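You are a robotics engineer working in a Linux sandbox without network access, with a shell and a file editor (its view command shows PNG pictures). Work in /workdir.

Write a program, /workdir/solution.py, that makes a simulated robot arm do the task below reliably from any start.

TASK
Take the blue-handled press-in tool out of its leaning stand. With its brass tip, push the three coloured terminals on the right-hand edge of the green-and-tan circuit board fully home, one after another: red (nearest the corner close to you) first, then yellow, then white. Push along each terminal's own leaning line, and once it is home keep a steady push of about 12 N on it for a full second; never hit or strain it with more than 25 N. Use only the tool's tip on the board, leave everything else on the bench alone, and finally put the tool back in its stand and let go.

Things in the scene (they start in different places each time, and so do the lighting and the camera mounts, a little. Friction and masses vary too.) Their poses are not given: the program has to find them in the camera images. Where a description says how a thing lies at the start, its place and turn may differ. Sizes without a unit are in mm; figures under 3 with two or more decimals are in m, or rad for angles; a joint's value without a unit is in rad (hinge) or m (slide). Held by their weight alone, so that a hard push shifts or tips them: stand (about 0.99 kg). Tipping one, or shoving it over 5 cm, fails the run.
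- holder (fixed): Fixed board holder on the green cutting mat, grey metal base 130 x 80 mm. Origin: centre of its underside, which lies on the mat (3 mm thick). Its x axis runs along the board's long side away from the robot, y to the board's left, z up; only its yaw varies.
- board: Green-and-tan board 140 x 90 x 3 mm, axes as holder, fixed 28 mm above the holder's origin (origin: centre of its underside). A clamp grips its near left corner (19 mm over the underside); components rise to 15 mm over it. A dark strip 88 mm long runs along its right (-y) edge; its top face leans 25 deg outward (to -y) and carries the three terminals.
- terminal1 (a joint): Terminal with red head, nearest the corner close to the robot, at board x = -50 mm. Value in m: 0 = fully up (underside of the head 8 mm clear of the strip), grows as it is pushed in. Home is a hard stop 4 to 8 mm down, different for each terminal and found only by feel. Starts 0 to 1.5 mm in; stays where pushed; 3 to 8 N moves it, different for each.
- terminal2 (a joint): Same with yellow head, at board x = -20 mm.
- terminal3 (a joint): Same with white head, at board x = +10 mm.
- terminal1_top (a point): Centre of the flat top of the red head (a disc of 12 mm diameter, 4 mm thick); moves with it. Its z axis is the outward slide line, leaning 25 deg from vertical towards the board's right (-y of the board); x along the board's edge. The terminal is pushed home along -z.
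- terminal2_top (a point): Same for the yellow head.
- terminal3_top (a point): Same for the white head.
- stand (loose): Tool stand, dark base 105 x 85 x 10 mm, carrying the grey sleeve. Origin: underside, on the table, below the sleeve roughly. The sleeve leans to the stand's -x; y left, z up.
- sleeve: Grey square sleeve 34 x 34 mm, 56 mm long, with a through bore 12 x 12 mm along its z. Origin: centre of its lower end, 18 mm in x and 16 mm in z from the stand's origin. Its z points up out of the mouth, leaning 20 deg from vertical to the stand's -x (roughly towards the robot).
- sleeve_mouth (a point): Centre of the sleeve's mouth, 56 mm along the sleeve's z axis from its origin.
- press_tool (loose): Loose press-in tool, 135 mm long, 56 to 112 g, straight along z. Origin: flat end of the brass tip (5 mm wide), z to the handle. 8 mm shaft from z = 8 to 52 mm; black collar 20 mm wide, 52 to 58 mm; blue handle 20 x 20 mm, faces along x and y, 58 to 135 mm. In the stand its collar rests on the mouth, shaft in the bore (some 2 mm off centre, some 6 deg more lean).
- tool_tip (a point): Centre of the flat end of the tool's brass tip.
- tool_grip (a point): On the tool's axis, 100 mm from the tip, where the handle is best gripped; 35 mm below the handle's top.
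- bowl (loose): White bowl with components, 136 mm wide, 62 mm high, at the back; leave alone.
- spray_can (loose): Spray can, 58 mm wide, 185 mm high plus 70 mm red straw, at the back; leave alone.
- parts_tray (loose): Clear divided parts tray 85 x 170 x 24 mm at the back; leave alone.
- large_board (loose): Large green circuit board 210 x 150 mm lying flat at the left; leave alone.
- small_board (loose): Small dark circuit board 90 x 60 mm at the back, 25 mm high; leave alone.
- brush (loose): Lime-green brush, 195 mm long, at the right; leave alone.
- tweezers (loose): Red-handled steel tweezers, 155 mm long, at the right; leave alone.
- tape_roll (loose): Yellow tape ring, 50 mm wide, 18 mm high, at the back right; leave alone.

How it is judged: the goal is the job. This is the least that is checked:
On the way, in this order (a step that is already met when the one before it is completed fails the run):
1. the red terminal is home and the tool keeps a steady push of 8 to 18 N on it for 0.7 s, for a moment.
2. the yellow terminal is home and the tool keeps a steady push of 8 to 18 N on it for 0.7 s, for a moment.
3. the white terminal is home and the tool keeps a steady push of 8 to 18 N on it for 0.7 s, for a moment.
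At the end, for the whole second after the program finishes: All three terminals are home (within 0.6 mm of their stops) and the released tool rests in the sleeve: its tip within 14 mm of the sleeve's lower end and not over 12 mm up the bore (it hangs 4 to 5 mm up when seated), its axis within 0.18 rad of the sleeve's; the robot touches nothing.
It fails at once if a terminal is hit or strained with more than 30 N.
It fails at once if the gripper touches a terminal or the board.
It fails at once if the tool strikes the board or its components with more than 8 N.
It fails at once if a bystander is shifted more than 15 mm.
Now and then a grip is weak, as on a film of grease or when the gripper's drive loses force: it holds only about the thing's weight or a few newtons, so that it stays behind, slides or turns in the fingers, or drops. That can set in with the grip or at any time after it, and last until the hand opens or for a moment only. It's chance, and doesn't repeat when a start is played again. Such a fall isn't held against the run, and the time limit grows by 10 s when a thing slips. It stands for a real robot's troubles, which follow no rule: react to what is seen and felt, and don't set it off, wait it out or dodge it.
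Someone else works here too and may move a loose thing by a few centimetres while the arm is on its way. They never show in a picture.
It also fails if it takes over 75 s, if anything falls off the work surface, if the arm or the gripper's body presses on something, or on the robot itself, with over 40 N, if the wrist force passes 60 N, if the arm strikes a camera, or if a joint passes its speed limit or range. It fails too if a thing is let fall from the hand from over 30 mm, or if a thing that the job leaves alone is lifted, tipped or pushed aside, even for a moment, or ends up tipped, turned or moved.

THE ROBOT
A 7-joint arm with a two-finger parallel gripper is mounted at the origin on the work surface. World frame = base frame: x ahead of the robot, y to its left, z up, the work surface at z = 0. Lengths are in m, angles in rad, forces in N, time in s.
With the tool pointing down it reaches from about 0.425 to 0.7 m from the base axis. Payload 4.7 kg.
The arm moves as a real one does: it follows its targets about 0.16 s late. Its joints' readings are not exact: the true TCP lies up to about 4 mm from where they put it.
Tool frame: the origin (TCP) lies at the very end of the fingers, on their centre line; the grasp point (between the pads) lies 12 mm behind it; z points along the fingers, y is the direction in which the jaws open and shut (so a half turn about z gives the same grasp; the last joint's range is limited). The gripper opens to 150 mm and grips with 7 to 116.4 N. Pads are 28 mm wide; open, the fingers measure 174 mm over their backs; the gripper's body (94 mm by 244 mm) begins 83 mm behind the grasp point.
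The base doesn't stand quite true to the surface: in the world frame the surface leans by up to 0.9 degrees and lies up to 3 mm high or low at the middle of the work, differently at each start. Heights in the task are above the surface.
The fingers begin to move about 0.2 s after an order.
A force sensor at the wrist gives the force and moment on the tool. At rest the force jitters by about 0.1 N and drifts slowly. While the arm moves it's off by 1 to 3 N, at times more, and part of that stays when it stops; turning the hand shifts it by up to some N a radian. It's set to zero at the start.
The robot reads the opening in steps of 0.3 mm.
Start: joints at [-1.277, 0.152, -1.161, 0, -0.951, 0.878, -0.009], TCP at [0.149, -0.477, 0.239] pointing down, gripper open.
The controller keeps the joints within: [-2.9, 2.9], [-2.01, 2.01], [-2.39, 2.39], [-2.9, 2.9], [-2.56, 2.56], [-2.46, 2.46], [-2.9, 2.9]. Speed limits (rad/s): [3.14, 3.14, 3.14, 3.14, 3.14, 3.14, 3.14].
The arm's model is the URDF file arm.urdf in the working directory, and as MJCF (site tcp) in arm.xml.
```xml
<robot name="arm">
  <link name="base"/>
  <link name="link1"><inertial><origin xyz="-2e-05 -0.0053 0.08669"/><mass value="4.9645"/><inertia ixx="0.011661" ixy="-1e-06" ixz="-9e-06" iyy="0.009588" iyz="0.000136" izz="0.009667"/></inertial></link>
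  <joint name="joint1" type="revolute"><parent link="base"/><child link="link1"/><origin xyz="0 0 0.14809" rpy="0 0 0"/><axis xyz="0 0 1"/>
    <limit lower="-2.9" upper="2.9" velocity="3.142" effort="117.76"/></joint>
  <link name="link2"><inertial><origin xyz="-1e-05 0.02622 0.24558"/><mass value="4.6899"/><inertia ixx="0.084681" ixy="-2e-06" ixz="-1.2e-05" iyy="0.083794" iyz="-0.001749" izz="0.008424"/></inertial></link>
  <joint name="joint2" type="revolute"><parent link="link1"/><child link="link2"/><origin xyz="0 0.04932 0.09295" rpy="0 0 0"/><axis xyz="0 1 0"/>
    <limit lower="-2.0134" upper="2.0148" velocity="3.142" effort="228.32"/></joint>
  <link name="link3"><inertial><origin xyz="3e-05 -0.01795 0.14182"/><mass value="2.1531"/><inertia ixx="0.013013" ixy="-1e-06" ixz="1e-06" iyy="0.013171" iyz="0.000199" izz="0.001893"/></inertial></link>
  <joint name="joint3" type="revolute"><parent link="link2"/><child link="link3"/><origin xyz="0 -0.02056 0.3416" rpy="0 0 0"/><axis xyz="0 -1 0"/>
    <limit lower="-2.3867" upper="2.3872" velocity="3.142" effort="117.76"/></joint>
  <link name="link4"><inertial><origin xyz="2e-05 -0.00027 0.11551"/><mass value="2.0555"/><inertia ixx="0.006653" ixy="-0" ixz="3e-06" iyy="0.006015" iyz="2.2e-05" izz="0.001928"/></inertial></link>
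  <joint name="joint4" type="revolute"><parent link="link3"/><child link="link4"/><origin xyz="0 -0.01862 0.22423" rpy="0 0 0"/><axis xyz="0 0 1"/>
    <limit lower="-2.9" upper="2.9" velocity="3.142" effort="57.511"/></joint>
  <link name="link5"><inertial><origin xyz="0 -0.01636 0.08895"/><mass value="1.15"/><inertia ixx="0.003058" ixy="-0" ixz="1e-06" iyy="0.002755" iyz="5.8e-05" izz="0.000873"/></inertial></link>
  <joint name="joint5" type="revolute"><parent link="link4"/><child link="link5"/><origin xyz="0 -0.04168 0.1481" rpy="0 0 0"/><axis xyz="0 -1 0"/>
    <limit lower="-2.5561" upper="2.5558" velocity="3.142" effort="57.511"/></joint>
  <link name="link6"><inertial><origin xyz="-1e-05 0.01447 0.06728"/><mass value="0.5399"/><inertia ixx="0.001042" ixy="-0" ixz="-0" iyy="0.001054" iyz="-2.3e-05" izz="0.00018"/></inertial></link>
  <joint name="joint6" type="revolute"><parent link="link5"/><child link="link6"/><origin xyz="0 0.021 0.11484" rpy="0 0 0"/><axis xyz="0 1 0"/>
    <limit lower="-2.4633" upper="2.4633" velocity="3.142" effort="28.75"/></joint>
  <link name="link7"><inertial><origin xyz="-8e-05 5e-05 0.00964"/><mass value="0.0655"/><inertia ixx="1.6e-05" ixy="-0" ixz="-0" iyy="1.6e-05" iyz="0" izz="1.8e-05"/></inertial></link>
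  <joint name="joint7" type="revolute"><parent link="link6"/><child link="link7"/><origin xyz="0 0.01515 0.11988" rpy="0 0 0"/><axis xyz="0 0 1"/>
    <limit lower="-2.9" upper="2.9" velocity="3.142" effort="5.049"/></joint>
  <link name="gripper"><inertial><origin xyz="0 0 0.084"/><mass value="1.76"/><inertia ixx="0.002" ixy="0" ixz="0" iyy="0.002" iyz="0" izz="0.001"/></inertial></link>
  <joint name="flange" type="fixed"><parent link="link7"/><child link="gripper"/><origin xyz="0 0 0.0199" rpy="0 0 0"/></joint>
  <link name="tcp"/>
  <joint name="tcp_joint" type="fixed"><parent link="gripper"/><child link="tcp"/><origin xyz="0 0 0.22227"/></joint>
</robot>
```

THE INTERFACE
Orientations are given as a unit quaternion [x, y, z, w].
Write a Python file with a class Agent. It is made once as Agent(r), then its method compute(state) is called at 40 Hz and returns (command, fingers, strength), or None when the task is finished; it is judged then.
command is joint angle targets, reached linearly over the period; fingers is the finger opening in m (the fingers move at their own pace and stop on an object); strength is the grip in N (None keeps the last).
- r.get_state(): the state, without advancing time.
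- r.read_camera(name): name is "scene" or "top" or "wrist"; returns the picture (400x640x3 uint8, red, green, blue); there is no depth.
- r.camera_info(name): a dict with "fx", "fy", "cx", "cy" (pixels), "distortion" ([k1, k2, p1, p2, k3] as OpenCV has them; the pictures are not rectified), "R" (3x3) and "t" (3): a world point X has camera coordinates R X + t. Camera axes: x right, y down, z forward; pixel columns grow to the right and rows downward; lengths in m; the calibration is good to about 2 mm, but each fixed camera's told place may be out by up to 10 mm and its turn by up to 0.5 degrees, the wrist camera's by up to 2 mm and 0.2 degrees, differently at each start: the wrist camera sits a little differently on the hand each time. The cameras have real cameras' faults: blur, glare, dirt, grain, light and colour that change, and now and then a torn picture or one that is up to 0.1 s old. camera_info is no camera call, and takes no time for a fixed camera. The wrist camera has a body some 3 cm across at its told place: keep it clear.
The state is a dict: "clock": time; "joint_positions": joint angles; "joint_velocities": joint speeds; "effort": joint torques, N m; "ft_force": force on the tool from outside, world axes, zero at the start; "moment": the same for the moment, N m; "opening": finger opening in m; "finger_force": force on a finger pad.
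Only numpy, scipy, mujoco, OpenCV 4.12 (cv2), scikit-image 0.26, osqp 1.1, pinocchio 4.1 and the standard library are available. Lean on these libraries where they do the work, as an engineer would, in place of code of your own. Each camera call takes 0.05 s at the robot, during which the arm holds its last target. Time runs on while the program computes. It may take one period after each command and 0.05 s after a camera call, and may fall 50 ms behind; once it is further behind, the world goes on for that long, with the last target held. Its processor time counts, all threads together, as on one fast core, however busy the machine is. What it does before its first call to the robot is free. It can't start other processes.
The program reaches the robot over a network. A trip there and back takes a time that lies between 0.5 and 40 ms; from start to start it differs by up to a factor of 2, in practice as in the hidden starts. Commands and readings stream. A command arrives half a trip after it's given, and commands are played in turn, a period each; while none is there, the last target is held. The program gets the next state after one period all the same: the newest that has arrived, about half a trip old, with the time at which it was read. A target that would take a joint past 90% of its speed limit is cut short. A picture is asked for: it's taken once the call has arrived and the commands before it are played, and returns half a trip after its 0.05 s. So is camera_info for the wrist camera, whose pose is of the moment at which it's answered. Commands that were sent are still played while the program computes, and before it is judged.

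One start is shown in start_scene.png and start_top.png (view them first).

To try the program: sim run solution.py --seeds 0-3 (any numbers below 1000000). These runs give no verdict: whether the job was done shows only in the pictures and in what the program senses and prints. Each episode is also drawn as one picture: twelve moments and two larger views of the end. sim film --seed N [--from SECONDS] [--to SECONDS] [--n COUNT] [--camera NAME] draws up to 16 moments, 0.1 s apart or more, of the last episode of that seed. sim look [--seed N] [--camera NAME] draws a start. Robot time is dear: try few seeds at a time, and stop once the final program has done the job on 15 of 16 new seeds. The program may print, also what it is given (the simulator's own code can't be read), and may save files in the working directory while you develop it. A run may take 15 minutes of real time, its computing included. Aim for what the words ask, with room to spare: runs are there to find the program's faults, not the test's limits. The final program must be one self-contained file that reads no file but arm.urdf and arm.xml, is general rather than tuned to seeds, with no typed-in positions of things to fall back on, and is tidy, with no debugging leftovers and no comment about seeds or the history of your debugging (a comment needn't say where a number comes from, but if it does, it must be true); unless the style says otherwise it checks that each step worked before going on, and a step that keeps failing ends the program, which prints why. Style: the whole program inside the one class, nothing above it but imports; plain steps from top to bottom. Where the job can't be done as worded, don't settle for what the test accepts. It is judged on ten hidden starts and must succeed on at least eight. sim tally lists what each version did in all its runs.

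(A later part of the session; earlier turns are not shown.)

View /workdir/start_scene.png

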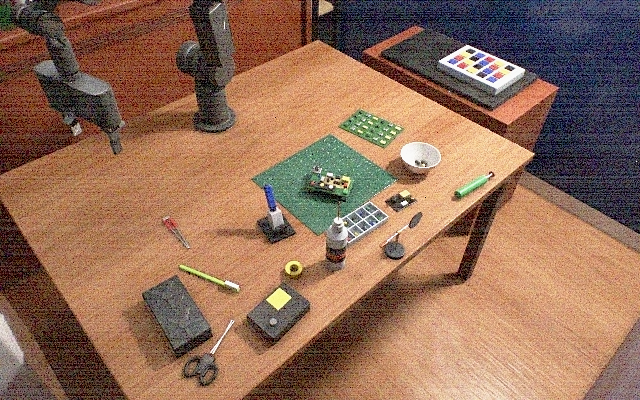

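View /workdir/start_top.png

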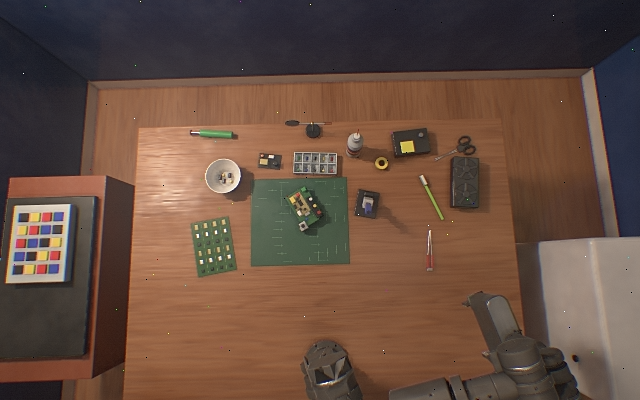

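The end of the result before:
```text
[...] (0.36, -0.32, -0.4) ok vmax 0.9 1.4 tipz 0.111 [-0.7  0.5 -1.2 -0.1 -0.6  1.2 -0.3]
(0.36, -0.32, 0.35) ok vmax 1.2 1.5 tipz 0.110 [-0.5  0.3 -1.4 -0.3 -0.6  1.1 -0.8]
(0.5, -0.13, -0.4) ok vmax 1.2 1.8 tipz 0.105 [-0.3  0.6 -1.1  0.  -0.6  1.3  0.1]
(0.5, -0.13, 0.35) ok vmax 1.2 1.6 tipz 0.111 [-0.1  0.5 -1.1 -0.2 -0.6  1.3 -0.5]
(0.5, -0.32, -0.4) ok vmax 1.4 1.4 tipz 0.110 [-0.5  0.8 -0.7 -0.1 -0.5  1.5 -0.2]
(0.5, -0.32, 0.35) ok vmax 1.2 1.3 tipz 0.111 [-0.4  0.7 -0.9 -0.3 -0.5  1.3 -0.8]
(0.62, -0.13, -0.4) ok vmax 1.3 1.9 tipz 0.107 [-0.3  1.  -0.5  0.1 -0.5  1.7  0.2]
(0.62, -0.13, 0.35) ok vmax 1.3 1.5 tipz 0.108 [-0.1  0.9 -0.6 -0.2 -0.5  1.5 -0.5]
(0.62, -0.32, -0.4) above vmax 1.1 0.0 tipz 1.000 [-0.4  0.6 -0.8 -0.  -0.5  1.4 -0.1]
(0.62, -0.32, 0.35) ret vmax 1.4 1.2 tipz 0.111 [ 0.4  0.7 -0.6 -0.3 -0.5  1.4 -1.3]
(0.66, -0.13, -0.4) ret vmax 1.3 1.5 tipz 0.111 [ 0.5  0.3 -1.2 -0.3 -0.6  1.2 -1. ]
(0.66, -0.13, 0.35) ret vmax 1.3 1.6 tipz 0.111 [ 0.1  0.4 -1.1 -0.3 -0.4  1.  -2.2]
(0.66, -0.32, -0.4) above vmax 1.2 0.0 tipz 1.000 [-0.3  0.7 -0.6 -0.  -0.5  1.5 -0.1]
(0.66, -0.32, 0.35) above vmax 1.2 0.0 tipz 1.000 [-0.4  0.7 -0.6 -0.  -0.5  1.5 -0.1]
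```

```bash
cd /workdir; python - <<'E'
s=open('solution.py').read()
s=s.replace("""        while row > 1 and middle""","""        while row > 5 and middle""")
s=s.replace("""        return np.array([left + column, row + 0.5])
""","""        change = norm(np.diff(view.rgb[row - 3:row + 4, left + round(column)], axis=0), axis=1)
        return np.array([left + column, row + np.average(np.arange(-2.5, 3), weights=change ** 2 + 1e-9)])
""")
s=s.replace("""    SLANT = np.radians(45)                  # between the fingers and the tool
""","")
s=s.replace("self.SLANT","self.slant")
s=s.replace("""        self.held = None            # the tool's""","""        self.slant = None           # the angle between fingers and tool for a grip at the stand
        self.held = None            # the tool's""")
s=s.replace("""        grasp = self.grasp(self.slant)
        for _ in range(self.TRIES):
            yield from self.move(self.above_handle())
""","""        for _ in range(self.TRIES):
            for self.slant in np.radians((45, 41, 37, 33)):     # less slant reaches further
                if self.reach(self.up(0.03) @ self.above_sleeve()) is not None:
                    break
            grasp = self.grasp(self.slant)
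            yield from self.move(self.above_handle())
""")
s=s.replace("""        above = self.stand @ self.pose((0.01, 0, 0.06)) @ self.sleeve @ self.up(self.MOUTH)
        yield from self.swing(above @ inv(self.grasp(self.slant)))
""","""        yield from self.swing(self.above_sleeve())
""")
s=s.replace("""    def close_on(""","""    def above_sleeve(self):
        return self.stand @ self.pose((0.01, 0, 0.13), (0, -np.radians(27), 0)) @ inv(self.grasp(self.slant))

    def close_on(""")
open('solution.py','w').write(s)
s=open('dev/t6.py').read()
s=s.replace("G=inv(A.grasp(A.SLANT)); ","").replace("A.held=A.grasp(A.SLANT); ","").replace("A.SLANT","A.slant").replace("    try:\n","""    for A.slant in np.radians((45,41,37,33)):
        if A.reach(A.up(.03)@A.above_sleeve()) is not None: break
    A.held=A.grasp(A.slant); G=inv(A.held); print(np.degrees(A.slant).round(),end=' ')
    try:\n""").replace("A.stand@A.pose((.01,0,.06))@A.sleeve@A.up(.056)@G","A.above_sleeve()")
open('dev/t6.py','w').write(s)
E
python dev/t5.py; python dev/t6.py
```

```text
08813 [ 372. -216.  110.] [566. 118.  35.] 6:[317.6 111.1] 7:[317.3 110.8] 8:[317.3 110.9] 9:[317.4 109.1] 11:[317.5  89.2] 13:[317.3 108.5] 15:[318.  110.9] 16:[317.5 111.1] 17:None
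69899 [ 580. -220.  110.] [488. 174.  35.] 5:[317.7 113. ] 6:[316.9 113.8] 7:[316.7 113.7] 8:[316.7 113.7] 10:[316.9 113.7] 12:[316.8 113.7] 14:[317.4 114.2] 15:[317.1 112.8]
91113 [ 520. -206.  110.] [530. 108.  35.] 6:[316.4 112.2] 7:[316.4 111.8] 8:[316.3 111.8] 9:[316.6 111.1] 11:[316.7  92.9] 13:[316.4 110.9] 15:[316.1 112.2] 16:[316.4 112.2] 17:None
45.0 (0.36, -0.13, -0.4) ok vmax 1.1 1.8 tipz 0.103 [-0.4  0.2 -1.5  0.  -0.7  1.2  0. ]
45.0 (0.36, -0.13, 0.35) ok vmax 1.4 1.4 tipz 0.111 [-0.2  0.1 -1.6 -0.2 -0.7  1.1 -0.5]
45.0 (0.36, -0.32, -0.4) ok vmax 0.9 1.5 tipz 0.111 [-0.7  0.5 -1.2 -0.1 -0.6  1.2 -0.3]
45.0 (0.36, -0.32, 0.35) ok vmax 1.2 1.5 tipz 0.110 [-0.5  0.3 -1.4 -0.3 -0.6  1.1 -0.8]
45.0 (0.5, -0.13, -0.4) ok vmax 1.2 1.8 tipz 0.105 [-0.3  0.6 -1.1  0.  -0.6  1.3  0.1]
45.0 (0.5, -0.13, 0.35) ok vmax 1.2 1.6 tipz 0.111 [-0.1  0.5 -1.1 -0.2 -0.6  1.3 -0.5]
45.0 (0.5, -0.32, -0.4) ok vmax 1.4 1.4 tipz 0.110 [-0.5  0.8 -0.7 -0.1 -0.5  1.5 -0.2]
45.0 (0.5, -0.32, 0.35) ok vmax 1.2 1.3 tipz 0.111 [-0.4  0.7 -0.9 -0.3 -0.5  1.3 -0.8]
45.0 (0.62, -0.13, -0.4) ok vmax 1.3 1.9 tipz 0.107 [-0.3  1.  -0.5  0.1 -0.5  1.7  0.2]
45.0 (0.62, -0.13, 0.35) ok vmax 1.3 1.5 tipz 0.108 [-0.1  0.9 -0.6 -0.2 -0.5  1.5 -0.5]
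37.0 (0.62, -0.32, -0.4) ok vmax 1.1 1.8 tipz 0.111 [-0.5  1.1 -0.3 -0.  -0.3  1.7 -0.1]
45.0 (0.62, -0.32, 0.35) ok vmax 1.4 1.2 tipz 0.111 [-0.3  1.2 -0.3 -0.3 -0.3  1.8 -0.8]
45.0 (0.66, -0.13, -0.4) ok vmax 1.3 1.5 tipz 0.111 [-0.2  1.2 -0.2  0.1 -0.2  2.   0.2]
45.0 (0.66, -0.13, 0.35) ok vmax 1.3 1.6 tipz 0.111 [-0.1  1.1 -0.3 -0.2 -0.3  1.8 -0.5]
33.0 (0.66, -0.32, -0.4) ok vmax 1.3 1.7 tipz 0.111 [-0.5  1.2 -0.2 -0.  -0.2  1.8 -0.1]
33.0 (0.66, -0.32, 0.35) ok vmax 1.3 1.6 tipz 0.111 [-0.4  1.1 -0.4 -0.2 -0.3  1.6 -0.8]
```

```bash
cd /workdir; grep -c above_sleeve solution.py; cat solution.py dev/hook.py > dev/p4.py; sim run dev/p4.py --seeds 4-7
```

```text
3
seed 4: ran (41.97 s, 0.68 s of it while the program computed)
  peaks (forces smoothed over 0.04 s; joint_speed as a share of its limit): {'wrist_N': 14.79, 'joint_speed': 0.51}
  printed:
     18.4 s  red terminal home after 5.7 mm, held at 11.7 N
       press 4.5s touch 19.1 x -0.1..1.5 y -4.0..-0.1 Fmax 12.1 end [ 0.8 -1.5 -5.7  2.3  1.5 11.9]
     24.4 s  yellow terminal home after 4.0 mm, held at 11.8 N
       press 4.6s touch -0.0 x -0.5..0.6 y -1.2..-0.1 Fmax 12.1 end [-0.5 -1.2 -4.   2.4  1.7 11.9]
     30.6 s  white terminal home after 6.1 mm, held at 11.6 N
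       press 4.6s touch -0.0 x 0.0..1.4 y -1.5..-0.1 Fmax 12.1 end [ 0.  -1.5 -6.1  1.9  1.7 12. ]
       insert True side max 1.4 axial in top 25mm 0.6 end [-1.1  0.2  3.9  1.4  0.1  7.2]
     40.4 s  done: three terminals home, tool seated in its stand
    saved 77927
seed 5: ran (55.75 s, 1.03 s of it while the program computed)
  peaks (forces smoothed over 0.04 s; joint_speed as a share of its limit): {'wrist_N': 14.59, 'joint_speed': 0.48}
  printed:
       insert True side max 0.7 axial in top 25mm 0.2 end [0.1 0.1 0.1 0.2 0.  2. ]
     31.2 s  red terminal home after 5.7 mm, held at 11.7 N
       press 4.9s touch -0.0 x 0.0..1.2 y -0.3..0.0 Fmax 12.1 end [ 0.4 -0.2 -5.7  2.4 -0.1 11.9]
     37.5 s  yellow terminal home after 3.7 mm, held at 11.8 N
       press 4.7s touch -0.0 x -0.4..1.6 y -0.2..0.1 Fmax 12.1 end [ 1.3  0.1 -3.7  1.3 -0.  12. ]
     44.1 s  white terminal home after 6.2 mm, held at 11.7 N
       press 5.2s touch 17.1 x -0.2..1.1 y -3.1..-0.0 Fmax 12.2 end [ 0.6 -0.1 -6.1  1.9 -0.1 12.1]
       insert True side max 1.6 axial in top 25mm 0.6 end [-0.4  0.1  3.6  1.5 -0.3  6.2]
     54.2 s  done: three terminals home, tool seated in its stand
    saved 66960
seed 6: ran (59.75 s, 0.72 s of it while the program computed)
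  peaks (forces smoothed over 0.04 s; joint_speed as a share of its limit): {'wrist_N': 11.07, 'joint_speed': 0.67}
  printed:
      8.4 s  the tool has slipped in the fingers
      9.6 s  the tool has slipped in the fingers
       insert True side max 0.9 axial in top 25mm 0.7 end [  0.1   0.3 -10.    0.2  -0.1   0.1]
     19.6 s  the tool has fallen
     43.1 s  red terminal home after 6.4 mm, held at 11.5 N
       press 4.1s touch 2.4 x -0.1..2.9 y -1.2..-0.1 Fmax 12.0 end [ 2.5 -1.1 -4.  -0.1  0.  11.9]
     48.9 s  yellow terminal home after 3.8 mm, held at 11.3 N
       press 4.5s touch 0.2 x 0.3..2.4 y -0.2..-0.1 Fmax 11.6 end [ 1.3 -0.2 -3.6 -0.1  0.2 11.6]
     54.7 s  white terminal home after 6.4 mm, held at 11.4 N
       press 4.5s touch -0.0 x 0.4..2.5 y -0.6..-0.0 Fmax 11.8 end [ 2.  -0.5 -6.4 -0.   0.4 11.7]
     58.2 s  giving up: [ 0.6 -0.2  0.2] is out of reach
    saved 69899
seed 7: ran (43.34 s, 0.72 s of it while the program computed)
  peaks (forces smoothed over 0.04 s; joint_speed as a share of its limit): {'wrist_N': 14.67, 'joint_speed': 0.47}
  printed:
     18.7 s  red terminal home after 5.9 mm, held at 11.7 N
       press 4.9s touch -1.2 x -0.2..1.3 y -2.9..-0.2 Fmax 12.2 end [-0.2 -2.9 -7.1  1.6  1.3 12. ]
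     25.0 s  yellow terminal home after 4.4 mm, held at 11.7 N
       press 4.9s touch 19.4 x -0.2..1.1 y -2.6..-0.2 Fmax 12.1 end [-0.2 -2.5 -4.   1.4  1.5 12.1]
     31.6 s  white terminal home after 6.8 mm, held at 11.7 N
       press 5.3s touch 19.7 x -1.3..0.5 y -2.8..-0.1 Fmax 12.1 end [-1.2 -1.9 -6.6  1.7  1.7 12. ]
       insert True side max 1.8 axial in top 25mm 0.6 end [-0.4  0.3  3.4  1.5 -0.9  7. ]
     41.8 s  done: three terminals home, tool seated in its stand
    saved 60118
seed 4 drawn, picture: /workdir/pics/film_15_4.png
seed 5 drawn, picture: /workdir/pics/film_15_5.png
seed 6 drawn, picture: /workdir/pics/film_15_6.png
seed 7 drawn, picture: /workdir/pics/film_15_7.png
4 run
```

```bash
cd /workdir; cat dev/run_69899.txt | head -40; python dev/tr.py 69899 6 6-19.6; python dev/tr.py 66960 12 6-20 | cut -c1-6,50-; grep tip dev/run_66960.txt; python dev/sheet.py 69899 4,5,6,7,8,9,10,11,12,13,14,15,16,17,18,19; sim film --seed 6 --from 7 --to 36 --n 16 --camera wrist
```

View /workdir/z.png

```text
3.2 find_stand q0.96 d[ 2.8 -0.2 -1. ] at [ 608.8 -219.4   -1. ]
4.6 track_stand q0.88 d[ 0.7 -0.5  0. ] at [ 609.5 -220.    -1. ]
4.6 track_stand q0.83 d[ 1.3 -0.1  0. ] at [ 610.2 -220.3   -1. ]
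5.9 track_stand q0.85 d[-1.2 -0.2 -0. ] at [ 608.2 -220.1   -1. ]
5.9 track_stand q0.90 d[-1.2  0.7  0. ] at [ 608.4 -220.2   -1. ]
8.4 tip None exp [316.5 113.8]
9.6 tip [316.9 112. ] exp [317.2 155.8]
9.6 track_stand q0.95 d[-0.8  0.4  0. ] at [ 607.4 -219.6   -1. ]
9.6 track_stand q0.92 d[ 1.7 -0.5  0. ] at [ 607.9 -219.8   -1. ]
10.9 tip [316.9 112.1] exp [317.  112.1]
10.9 track_stand q1.00 d[-0.2  0.6 -0. ] at [ 607.3 -219.    -1. ]
10.9 track_stand q0.99 d[ 0.3 -0.6  0. ] at [ 607.7 -219.2   -1. ]
19.6 track_stand q0.86 d[ 0.7 -0.8  0. ] at [ 607.9 -219.8   -1. ]
19.6 track_stand q0.84 d[1.  0.1 0. ] at [ 608.4 -220.    -1. ]
19.6 inspect_stand q0.00 d[ 0. -0.  0.] at [ 626.1 -222.    20.2]
19.6 inspect_stand q0.00 d[ 0. -0.  0.] at [ 620.3 -221.4   32.9]
19.6 inspect_stand q0.00 d[-0. -0. -0.] at [ 614.5 -220.8   45.6]
25.5 fit_fallen_tool q0.42 d[-4.  -0.2  1.5] at [ 525.3 -179.3   12.1]
25.5 fit_fallen_tool q0.70 d[ 2.  -1.6  0. ] at [ 336.  -223.9   19. ]
32.2 tip [316.3 105.7] exp [316.3 103.4]
36.1 tip [315.7 106.7] exp [316.3 105.6]
36.1 find_terminals q0.97 d[ 2.5 -1.8  2.5] at [481.2 122.3  55.1]
37.7 tip [316.  106.7] exp [315.7 106.6]
37.7 find_terminals q0.97 d[-1.   0.4 -1. ] at [481.1 121.7  53.8]
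37.7 find_terminals q0.96 d[-0.   0.   0.3] at [456.1 105.1  55. ]
37.7 find_terminals q1.00 d[-0.  -0.  -0.7] at [480.9 121.9  53.2]
37.7 find_terminals q1.00 d[-0.  -0.   0.2] at [506.2 138.   53.1]
39.0 tip [315.7 106.5] exp [316.  106.7]
39.0 press_terminals q1.00 d[-0.3  0.4  0. ] at [455.9 104.7  54.9]
44.4 tip [316.  106.6] exp [315.7 106.5]
44.4 press_terminals q1.00 d[-0.   0.2 -0. ] at [480.  123.3  56.7]
50.2 tip [315.9 106.5] exp [316.  106.6]
50.2 press_terminals q1.00 d[-0.1  0.1  0. ] at [505.3 139.6  56.7]
58.2 tip [315.7 106.8] exp [315.9 106.5]
58.2 track_stand q0.97 d[-0.1  0.2  0. ] at [ 607.9 -219.6   -1. ]
58.2 track_stand q0.97 d[ 0.4 -0.9  0. ] at [ 608.2 -219.8   -1. ]
6-19.6
6.02 cmd [0. 0. 0.] at [ 0.4  -0.19  0.22] F [ 0.   -0.05 -0.03] 100.0 0.0 take_from_stand
6.17 cmd [0. 0. 0.] at [ 0.27 -0.11  0.07] F [ 0.03  0.13 -0.07] 100.0 0.0 take_from_stand
6.32 cmd [0. 0. 0.] at [ 0.17 -0.07 -0.01] F [ 0.42  0.22 -0.47] 81.5 0.0 take_from_stand
6.47 cmd [0. 0. 0.] at [-0.11  0.01  0.08] F [ 0.02  0.01 -0.11] 48.9 0.0 take_from_stand
6.62 cmd [0. 0. 0.] at [-0.1   0.01  0.08] F [-0.09 -0.4  -0.14] 19.5 100.0 take_from_stand
6.77 cmd [-0.01  0.    0.01] at [-0.13  0.04  0.07] F [-0.22  0.06 -0.18] 19.5 100.0 take_from_stand
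6.92 cmd [ 0.1  -0.    1.53] at [-0.12  0.02  0.08] F [-0.1  -0.06  0.04] 19.5 100.0 take_from_stand
7.07 cmd [ 0.55 -0.02  8.17] at [-0.15  0.03  0.08] F [-0.01  0.01 -0.23] 19.5 100.0 take_from_stand
7.22 cmd [ 1.41 -0.05 20.89] at [-2.15  1.2   4.35] F [ 1.13 -0.07 -2.34] 19.5 100.0 take_from_stand
7.37 cmd [ 2.59 -0.09 38.25] at [-1.82  1.93 18.07] F [-0.34  0.03 -0.62] 19.5 100.0 take_from_stand
7.52 cmd [ 3.87 -0.14 57.35] at [-0.62  1.65 35.67] F [-0.79 -0.53 -1.29] 19.5 100.0 take_from_stand
7.67 cmd [ 5.04 -0.19 74.76] at [ 1.02  1.59 54.1 ] F [-0.01  0.31 -0.96] 19.5 100.0 take_from_stand
7.82 cmd [ 5.9  -0.22 87.55] at [ 2.51  1.49 71.59] F [-0.07 -0.1  -0.53] 19.5 100.0 take_from_stand
7.97 cmd [ 6.35 -0.24 94.23] at [ 3.63  1.37 85.02] F [-0.32 -0.3  -0.12] 19.5 100.0 take_from_stand
8.12 cmd [ 6.45 -0.24 95.77] at [ 5.22  0.58 92.6 ] F [-0.37 -0.25 -0.21] 19.5 100.0 take_from_stand
8.27 cmd [ 6.46 -0.24 95.78] at [ 5.84  0.19 95.11] F [-0.16 -0.06 -0.83] 19.5 100.0 take_from_stand
8.57 cmd [ 6.68 -0.25 95.81] at [ 6.27 -0.07 95.69] F [-0.23  0.28 -0.74] 19.5 100.0 return_tool
8.72 cmd [10.78 -0.35 96.45] at [ 6.29 -0.09 95.69] F [-0.3   0.21 -0.75] 19.5 100.0 return_tool
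8.87 cmd [20.2  -0.45 98.17] at [10.97 -1.4  94.25] F [-0.04 -0.45 -1.64] 19.5 100.0 return_tool
9.02 cmd [ 30.6   -0.36 100.49] at [20.23 -0.2  97.02] F [ 0.22  0.72 -0.54] 19.5 100.0 return_tool
9.17 cmd [ 36.74  -0.21 102.05] at [ 29.95   0.83 100.17] F [-0.35 -0.06 -0.11] 19.5 100.0 return_tool
9.32 cmd [ 37.67  -0.18 102.31] at [ 36.04   0.23 102.28] F [ 0.09 -0.29 -0.43] 19.5 100.0 return_tool
9.47 cmd [ 37.67  -0.18 102.31] at [ 37.38  -0.13 102.35] F [-0.29 -0.36 -0.91] 19.5 100.0 return_tool
9.84 cmd [ 38.41  -0.21 105.52] at [ 37.63  -0.23 102.19] F [ 0.1  -0.15 -0.72] 19.5 100.0 return_tool
9.99 cmd [ 42.97  -0.4  125.54] at [ 37.43   0.33 103.94] F [-0.27 -0.03 -3.01] 19.5 100.0 return_tool
10.14 cmd [ 49.5   -0.68 156.32] at [ 42.65   2.42 121.25] F [ 1.32  0.51 -2.03] 19.5 100.0 return_tool
10.29 cmd [ 53.67  -0.88 177.72] at [ 50.35   0.96 152.36] F [-0.15 -0.4  -0.07] 19.5 100.0 return_tool
10.44 cmd [ 54.33  -0.91 181.26] at [ 53.56  -2.73 176.82] F [-0.91  0.36 -0.06] 19.5 100.0 return_tool
10.59 cmd [ 54.33  -0.91 181.26] at [ 50.96  -4.88 183.78] F [-0.54 -2.58 -0.17] 19.5 100.0 return_tool
10.74 cmd [ 54.33  -0.91 181.26] at [ 52.71  -1.54 181.61] F [-0.63  0.08 -1.23] 19.5 100.0 return_tool
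10.89 cmd [ 54.33  -0.91 181.26] at [ 53.46  -1.04 181.12] F [-0.37 -0.06 -0.84] 19.5 100.0 in
11.29 cmd [ 54.1   -0.4  180.92] at [ 54.15  -1.2  181.25] F [-0.33 -0.26 -0.77] 19.5 100.0 in
11.44 cmd [ 53.91  -0.4  178.82] at [ 54.27  -0.73 180.97] F [-0.44 -0.05 -0.57] 19.5 100.0 in
11.59 cmd [ 53.72  -0.4  176.73] at [ 53.89  -0.21 179.47] F [-0.21 -0.24 -0.86] 19.5 100.0 in
11.74 cmd [ 53.54  -0.4  174.64] at [ 53.7   -0.11 178.07] F [-0.16  0.03 -0.8 ] 19.5 100.0 in
11.89 cmd [ 53.35  -0.4  172.55] at [ 53.5   -0.07 176.72] F [-0.46 -0.08 -0.86] 19.5 100.0 in
12.04 cmd [ 53.16  -0.4  170.46] at [ 53.34  -0.02 175.34] F [-0.59  0.18 -0.44] 19.5 100.0 in
12.19 cmd [ 52.97  -0.4  168.37] at [ 53.11  -0.15 172.19] F [-0.39 -0.06 -1.02] 19.5 100.0 in
12.34 cmd [ 52.78  -0.4  166.28] at [ 52.93  -0.28 169.29] F [ 0.17 -0.35 -0.81] 19.5 100.0 in
12.49 cmd [ 52.59  -0.4  164.18] at [ 52.75  -0.29 166.81] F [-0.01 -0.01 -0.82] 19.5 100.0 in
12.64 cmd [ 52.4   -0.4  162.09] at [ 52.58  -0.35 164.58] F [-0.06 -0.45 -1.06] 19.5 100.0 in
12.79 cmd [ 52.22  -0.4  160.  ] at [ 52.41  -0.35 162.45] F [-0.5  -0.24 -0.76] 19.5 100.0 in
12.94 cmd [ 52.03  -0.4  157.91] at [ 52.2   -0.37 160.35] F [-0.21  0.11 -0.94] 19.5 100.0 in
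13.09 cmd [ 51.84  -0.41 155.82] at [ 52.06  -0.38 158.25] F [-0.19 -0.13 -1.11] 19.5 100.0 in
13.24 cmd [ 51.65  -0.41 153.73] at [ 51.89  -0.4  156.18] F [-0.13 -0.11 -1.12] 19.5 100.0 in
13.39 cmd [ 51.46  -0.41 151.63] at [ 51.69  -0.4  154.07] F [-0.4  -0.12 -1.1 ] 19.5 100.0 in
13.54 cmd [ 51.27  -0.41 149.54] at [ 51.49  -0.37 151.97] F [-0.41 -0.08 -0.91] 19.5 100.0 in
13.69 cmd [ 51.08  -0.41 147.45] at [ 51.31  -0.4  149.89] F [-0.36 -0.26 -1.02] 19.5 100.0 in
13.84 cmd [ 50.89  -0.41 145.36] at [ 51.12  -0.39 147.8 ] F [-0.09 -0.12 -0.67] 19.5 100.0 in
13.99 cmd [ 50.71  -0.41 143.27] at [ 50.9   -0.41 145.69] F [-0.47  0.16 -0.96] 19.5 100.0 in
14.14 cmd [ 50.52  -0.41 141.18] at [ 50.71  -0.41 143.6 ] F [-0.31 -0.06 -0.82] 19.5 100.0 in
14.29 cmd [ 50.33  -0.41 139.09] at [ 50.52  -0.41 141.51] F [-0.29  0.09 -0.76] 19.5 100.0 in
14.44 cmd [ 50.14  -0.41 136.99] at [ 50.36  -0.43 139.44] F [-0.58  0.4  -0.97] 19.5 100.0 in
14.59 cmd [ 49.95  -0.41 134.9 ] at [ 50.18  -0.42 137.34] F [-0.2   0.16 -0.72] 19.5 100.0 in
14.74 cmd [ 49.76  -0.41 132.81] at [ 49.97  -0.43 135.25] F [-0.29 -0.16 -0.67] 19.5 100.0 in
14.89 cmd [ 49.57  -0.41 130.72] at [ 49.81  -0.42 133.17] F [-0.38  0.21 -0.57] 19.5 100.0 in
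15.04 cmd [ 49.38  -0.41 128.63] at [ 49.59  -0.45 131.06] F [-0.38 -0.14 -0.72] 19.5 100.0 in
15.19 cmd [ 49.2   -0.41 126.54] at [ 49.41  -0.45 128.97] F [-0.04  0.22 -1.05] 20.1 7.0 in
15.34 cmd [ 48.87  -0.41 122.88] at [ 49.22  -0.46 126.87] F [-0.11 -0.15 -0.74] 20.1 7.0 in
15.49 cmd [ 48.39  -0.41 117.65] at [ 49.04  -0.5  123.45] F [-0.43 -0.18 -0.95] 20.1 7.0 in
15.64 cmd [ 48.16  -0.41 115.03] at [ 48.32  -0.44 118.52] F [-0.48  0.29 -1.  ] 20.1 7.0 in
15.79 cmd [ 47.97  -0.41 112.94] at [ 48.12  -0.46 115.49] F [ 0.01  0.05 -0.85] 20.1 7.0 in
15.94 cmd [ 47.78  -0.41 110.85] at [ 48.02  -0.5  113.34] F [-0.55 -0.09 -0.81] 20.1 7.0 in
16.09 cmd [ 47.59  -0.41 108.76] at [ 47.81  -0.5  111.23] F [-0.58  0.24 -0.63] 20.1 7.0 in
16.24 cmd [ 47.4   -0.41 106.67] at [ 47.61  -0.48 109.13] F [-0.45 -0.22 -0.64] 20.1 7.0 in
16.39 cmd [ 47.21  -0.41 104.58] at [ 47.45  -0.5  107.04] F [-0.28 -0.26 -0.88] 20.1 7.0 in
16.54 cmd [ 47.02  -0.41 102.48] at [ 47.23  -0.48 104.94] F [-0.24 -0.11 -0.94] 20.1 7.0 in
16.69 cmd [ 46.84  -0.41 100.39] at [ 47.04  -0.5  102.83] F [ 0.   -0.2  -1.29] 20.1 7.0 in
16.84 cmd [46.65 -0.42 98.3 ] at [ 46.84  -0.5  100.74] F [-0.29 -0.12 -0.91] 20.1 7.0 in
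16.99 cmd [46.46 -0.42 96.21] at [46.66 -0.5  98.67] F [-0.38 -0.15 -0.97] 20.1 7.0 in
17.14 cmd [46.27 -0.42 94.12] at [46.46 -0.52 96.57] F [-0.22  0.17 -0.93] 20.1 7.0 in
17.29 cmd [46.08 -0.42 92.03] at [46.27 -0.51 94.45] F [-0.93  0.16 -0.87] 20.1 7.0 in
17.44 cmd [45.89 -0.42 89.94] at [46.09 -0.52 92.38] F [-0.37  0.2  -1.  ] 20.1 7.0 in
17.59 cmd [45.7  -0.42 87.84] at [45.89 -0.52 90.29] F [-0.35  0.04 -1.04] 20.1 7.0 in
17.74 cmd [45.52 -0.42 85.75] at [45.72 -0.52 88.2 ] F [-0.59 -0.91 -0.68] 20.1 7.0 in
17.89 cmd [45.33 -0.42 83.66] at [45.6  -0.11 86.06] F [ 0.02 -0.12 -1.01] 20.1 7.0 in
18.04 cmd [45.51 -0.42 85.72] at [45.36 -0.11 84.75] F [-0.88 -0.12 -1.32] 19.5 100.0 return_tool
18.19 cmd [45.51 -0.42 85.72] at [45.55 -0.15 84.78] F [-0.24 -0.17 -0.61] 24.3 0.0 return_tool
18.34 cmd [45.51 -0.42 85.72] at [45.52 -0.18 84.78] F [-0.51 -0.2  -0.37] 54.1 0.0 return_tool
18.49 cmd [44.5  -0.37 84.77] at [45.56 -0.2  84.8 ] F [-0.26  0.05 -0.41] 86.9 0.0 inspect_stand
18.64 cmd [38.02 -0.08 79.15] at [41.18  1.25 82.93] F [-2.59  0.9  -0.04] 99.4 0.0 inspect_stand
18.79 cmd [27.64  0.37 71.6 ] at [37.84 -1.03 78.43] F [-0.72  0.49  2.03] 100.0 0.0 inspect_stand
18.94 cmd [19.76  0.71 66.92] at [29.87 -1.2  69.34] F [-1.21  0.65  1.06] 100.0 0.0 inspect_stand
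19.09 cmd [17.95  0.78 65.96] at [21.31 -0.15 61.99] F [ 0.42 -0.07 -0.47] 100.0 0.0 inspect_stand
19.24 cmd [17.95  0.78 65.96] at [17.71  1.85 60.27] F [ 0.16 -0.16 -1.04] 100.0 0.0 inspect_stand
19.39 cmd [17.95  0.78 65.96] at [18.43  2.95 63.62] F [ 0.22 -0.1   0.31] 100.0 0.0 inspect_stand
19.54 cmd [17.95  0.78 65.96] at [18.8   3.3  65.02] F [0.17 0.01 0.06] 100.0 0.0 inspect_stand
6-20
6.00 c18 -0.07  0.06] 100.0 0.0 take_from_stand
6.53 c04  0.09 -0.05] 91.2 0.0 take_from_stand
6.83 c-0.09 -0.04] 27.1 0.0 take_from_stand
7.13 c1] F [ 0.01 -0.42  0.05] 20.1 17.8 take_from_stand
7.43 c4] F [ 1.02 -0.47 -1.77] 20.1 15.8 take_from_stand
7.73 c ] F [-0.1   0.41 -1.22] 20.1 15.8 take_from_stand
8.03 c2] F [-0.06  0.54 -0.68] 20.1 15.8 take_from_stand
8.33 c5] F [0.14 0.21 0.06] 20.1 15.8 take_from_stand
8.63 c6] F [ 0.    0.08 -0.71] 20.1 15.8 return_tool
9.09 c1] F [-0.45 -0.1  -0.91] 20.1 15.8 return_tool
9.39 c 101.49] F [-0.35  0.01 -0.7 ] 20.1 15.8 return_tool
9.69 c 102.91] F [-0.06  0.03 -0.39] 20.1 15.8 return_tool
10.23 01.44] F [ 1.73 -0.07  2.48] 20.1 15.8 return_tool
10.53 92] F [-0.06  0.16 -2.  ] 20.1 15.8 return_tool
11.08 5 ] F [ 0.18  0.01 -0.3 ] 20.1 15.8 in
11.38 74] F [-0.07  0.11 -0.65] 20.1 15.8 in
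11.68 8 ] F [-0.17 -0.22 -0.07] 20.1 15.8 in
11.98 66] F [-0.05 -0.03 -0.51] 20.1 15.8 in
12.28 9 ] F [-0.02 -0.22 -0.73] 20.1 15.8 in
12.58 59] F [-0.07 -0.25 -0.38] 20.1 15.8 in
12.88 27] F [-0.19 -0.14 -0.45] 20.1 15.8 in
13.18 06] F [-0.2  -0.34 -0.81] 20.1 15.8 in
13.48 62] F [-0.11 -0.15 -0.53] 20.1 15.8 in
13.78 22] F [ 0.18 -0.08 -0.37] 20.1 15.8 in
14.08 4 ] F [-0.39 -0.26 -0.98] 20.1 15.8 in
14.38 64] F [-0.04 -0.12 -0.74] 20.1 15.8 in
14.68 01] F [ 0.33 -0.41  1.71] 20.1 15.8 in
14.98 57] F [0.75 0.2  1.46] 20.1 15.8 return_tool
15.28 96] F [ 0.14 -0.16  0.14] 38.6 0.0 return_tool
15.58 97] F [ 0.86 -0.23 -0.85] 97.3 0.0 inspect_stand
15.88 63] F [-0.02 -0.48 -0.33] 100.0 0.0 inspect_stand
16.18 58] F [ 0.17 -0.3   0.54] 100.0 0.0 inspect_stand
16.72 89] F [ 0.28 -0.04 -0.09] 100.0 0.0 take_from_stand
17.24 1 ] F [-0.04 -0.16  0.02] 100.0 0.0 take_from_stand
17.54 61] F [ 0.9  -0.29  1.85] 100.0 0.0 take_from_stand
17.84 01] F [-0.54 -0.55 -1.34] 100.0 0.0 take_from_stand
18.14 99] F [ 0.25 -0.21  0.12] 100.0 0.0 take_from_stand
18.60 05] F [ 0.17 -0.1   0.15] 100.0 0.0 take_from_stand
18.90   ] F [ 0.06 -0.14  0.17] 48.9 0.0 take_from_stand
19.20 01] F [ 0.15 -0.2   0.35] 19.5 100.0 take_from_stand
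19.50   ] F [ 0.18 -0.25  0.18] 19.5 100.0 take_from_stand
19.80 73] F [ 2.01  0.56 -1.61] 19.5 100.0 take_from_stand
8.7 tip [317.2 109. ] exp [316.5 114.9]
9.8 tip [317.2 109.3] exp [317.1 109.3]
10.8 tip [317.1 109.2] exp [317.2 109.3]
20.9 tip [317. 112.] exp [316.5 115.1]
23.1 tip [316.7 111.2] exp [317.  112.2]
25.1 tip [316.8 111.8] exp [316.7 111.2]
26.4 tip [316.9 111.7] exp [316.8 111.8]
32.8 tip [317.1 111.2] exp [316.9 111.7]
38.9 tip [317.  111.6] exp [317.1 111.2]
47.6 tip [317.3 112.3] exp [317.  111.6]
48.8 tip [317.  112.1] exp [317.3 112.3]
picture: /workdir/pics/part_0_6.png
```

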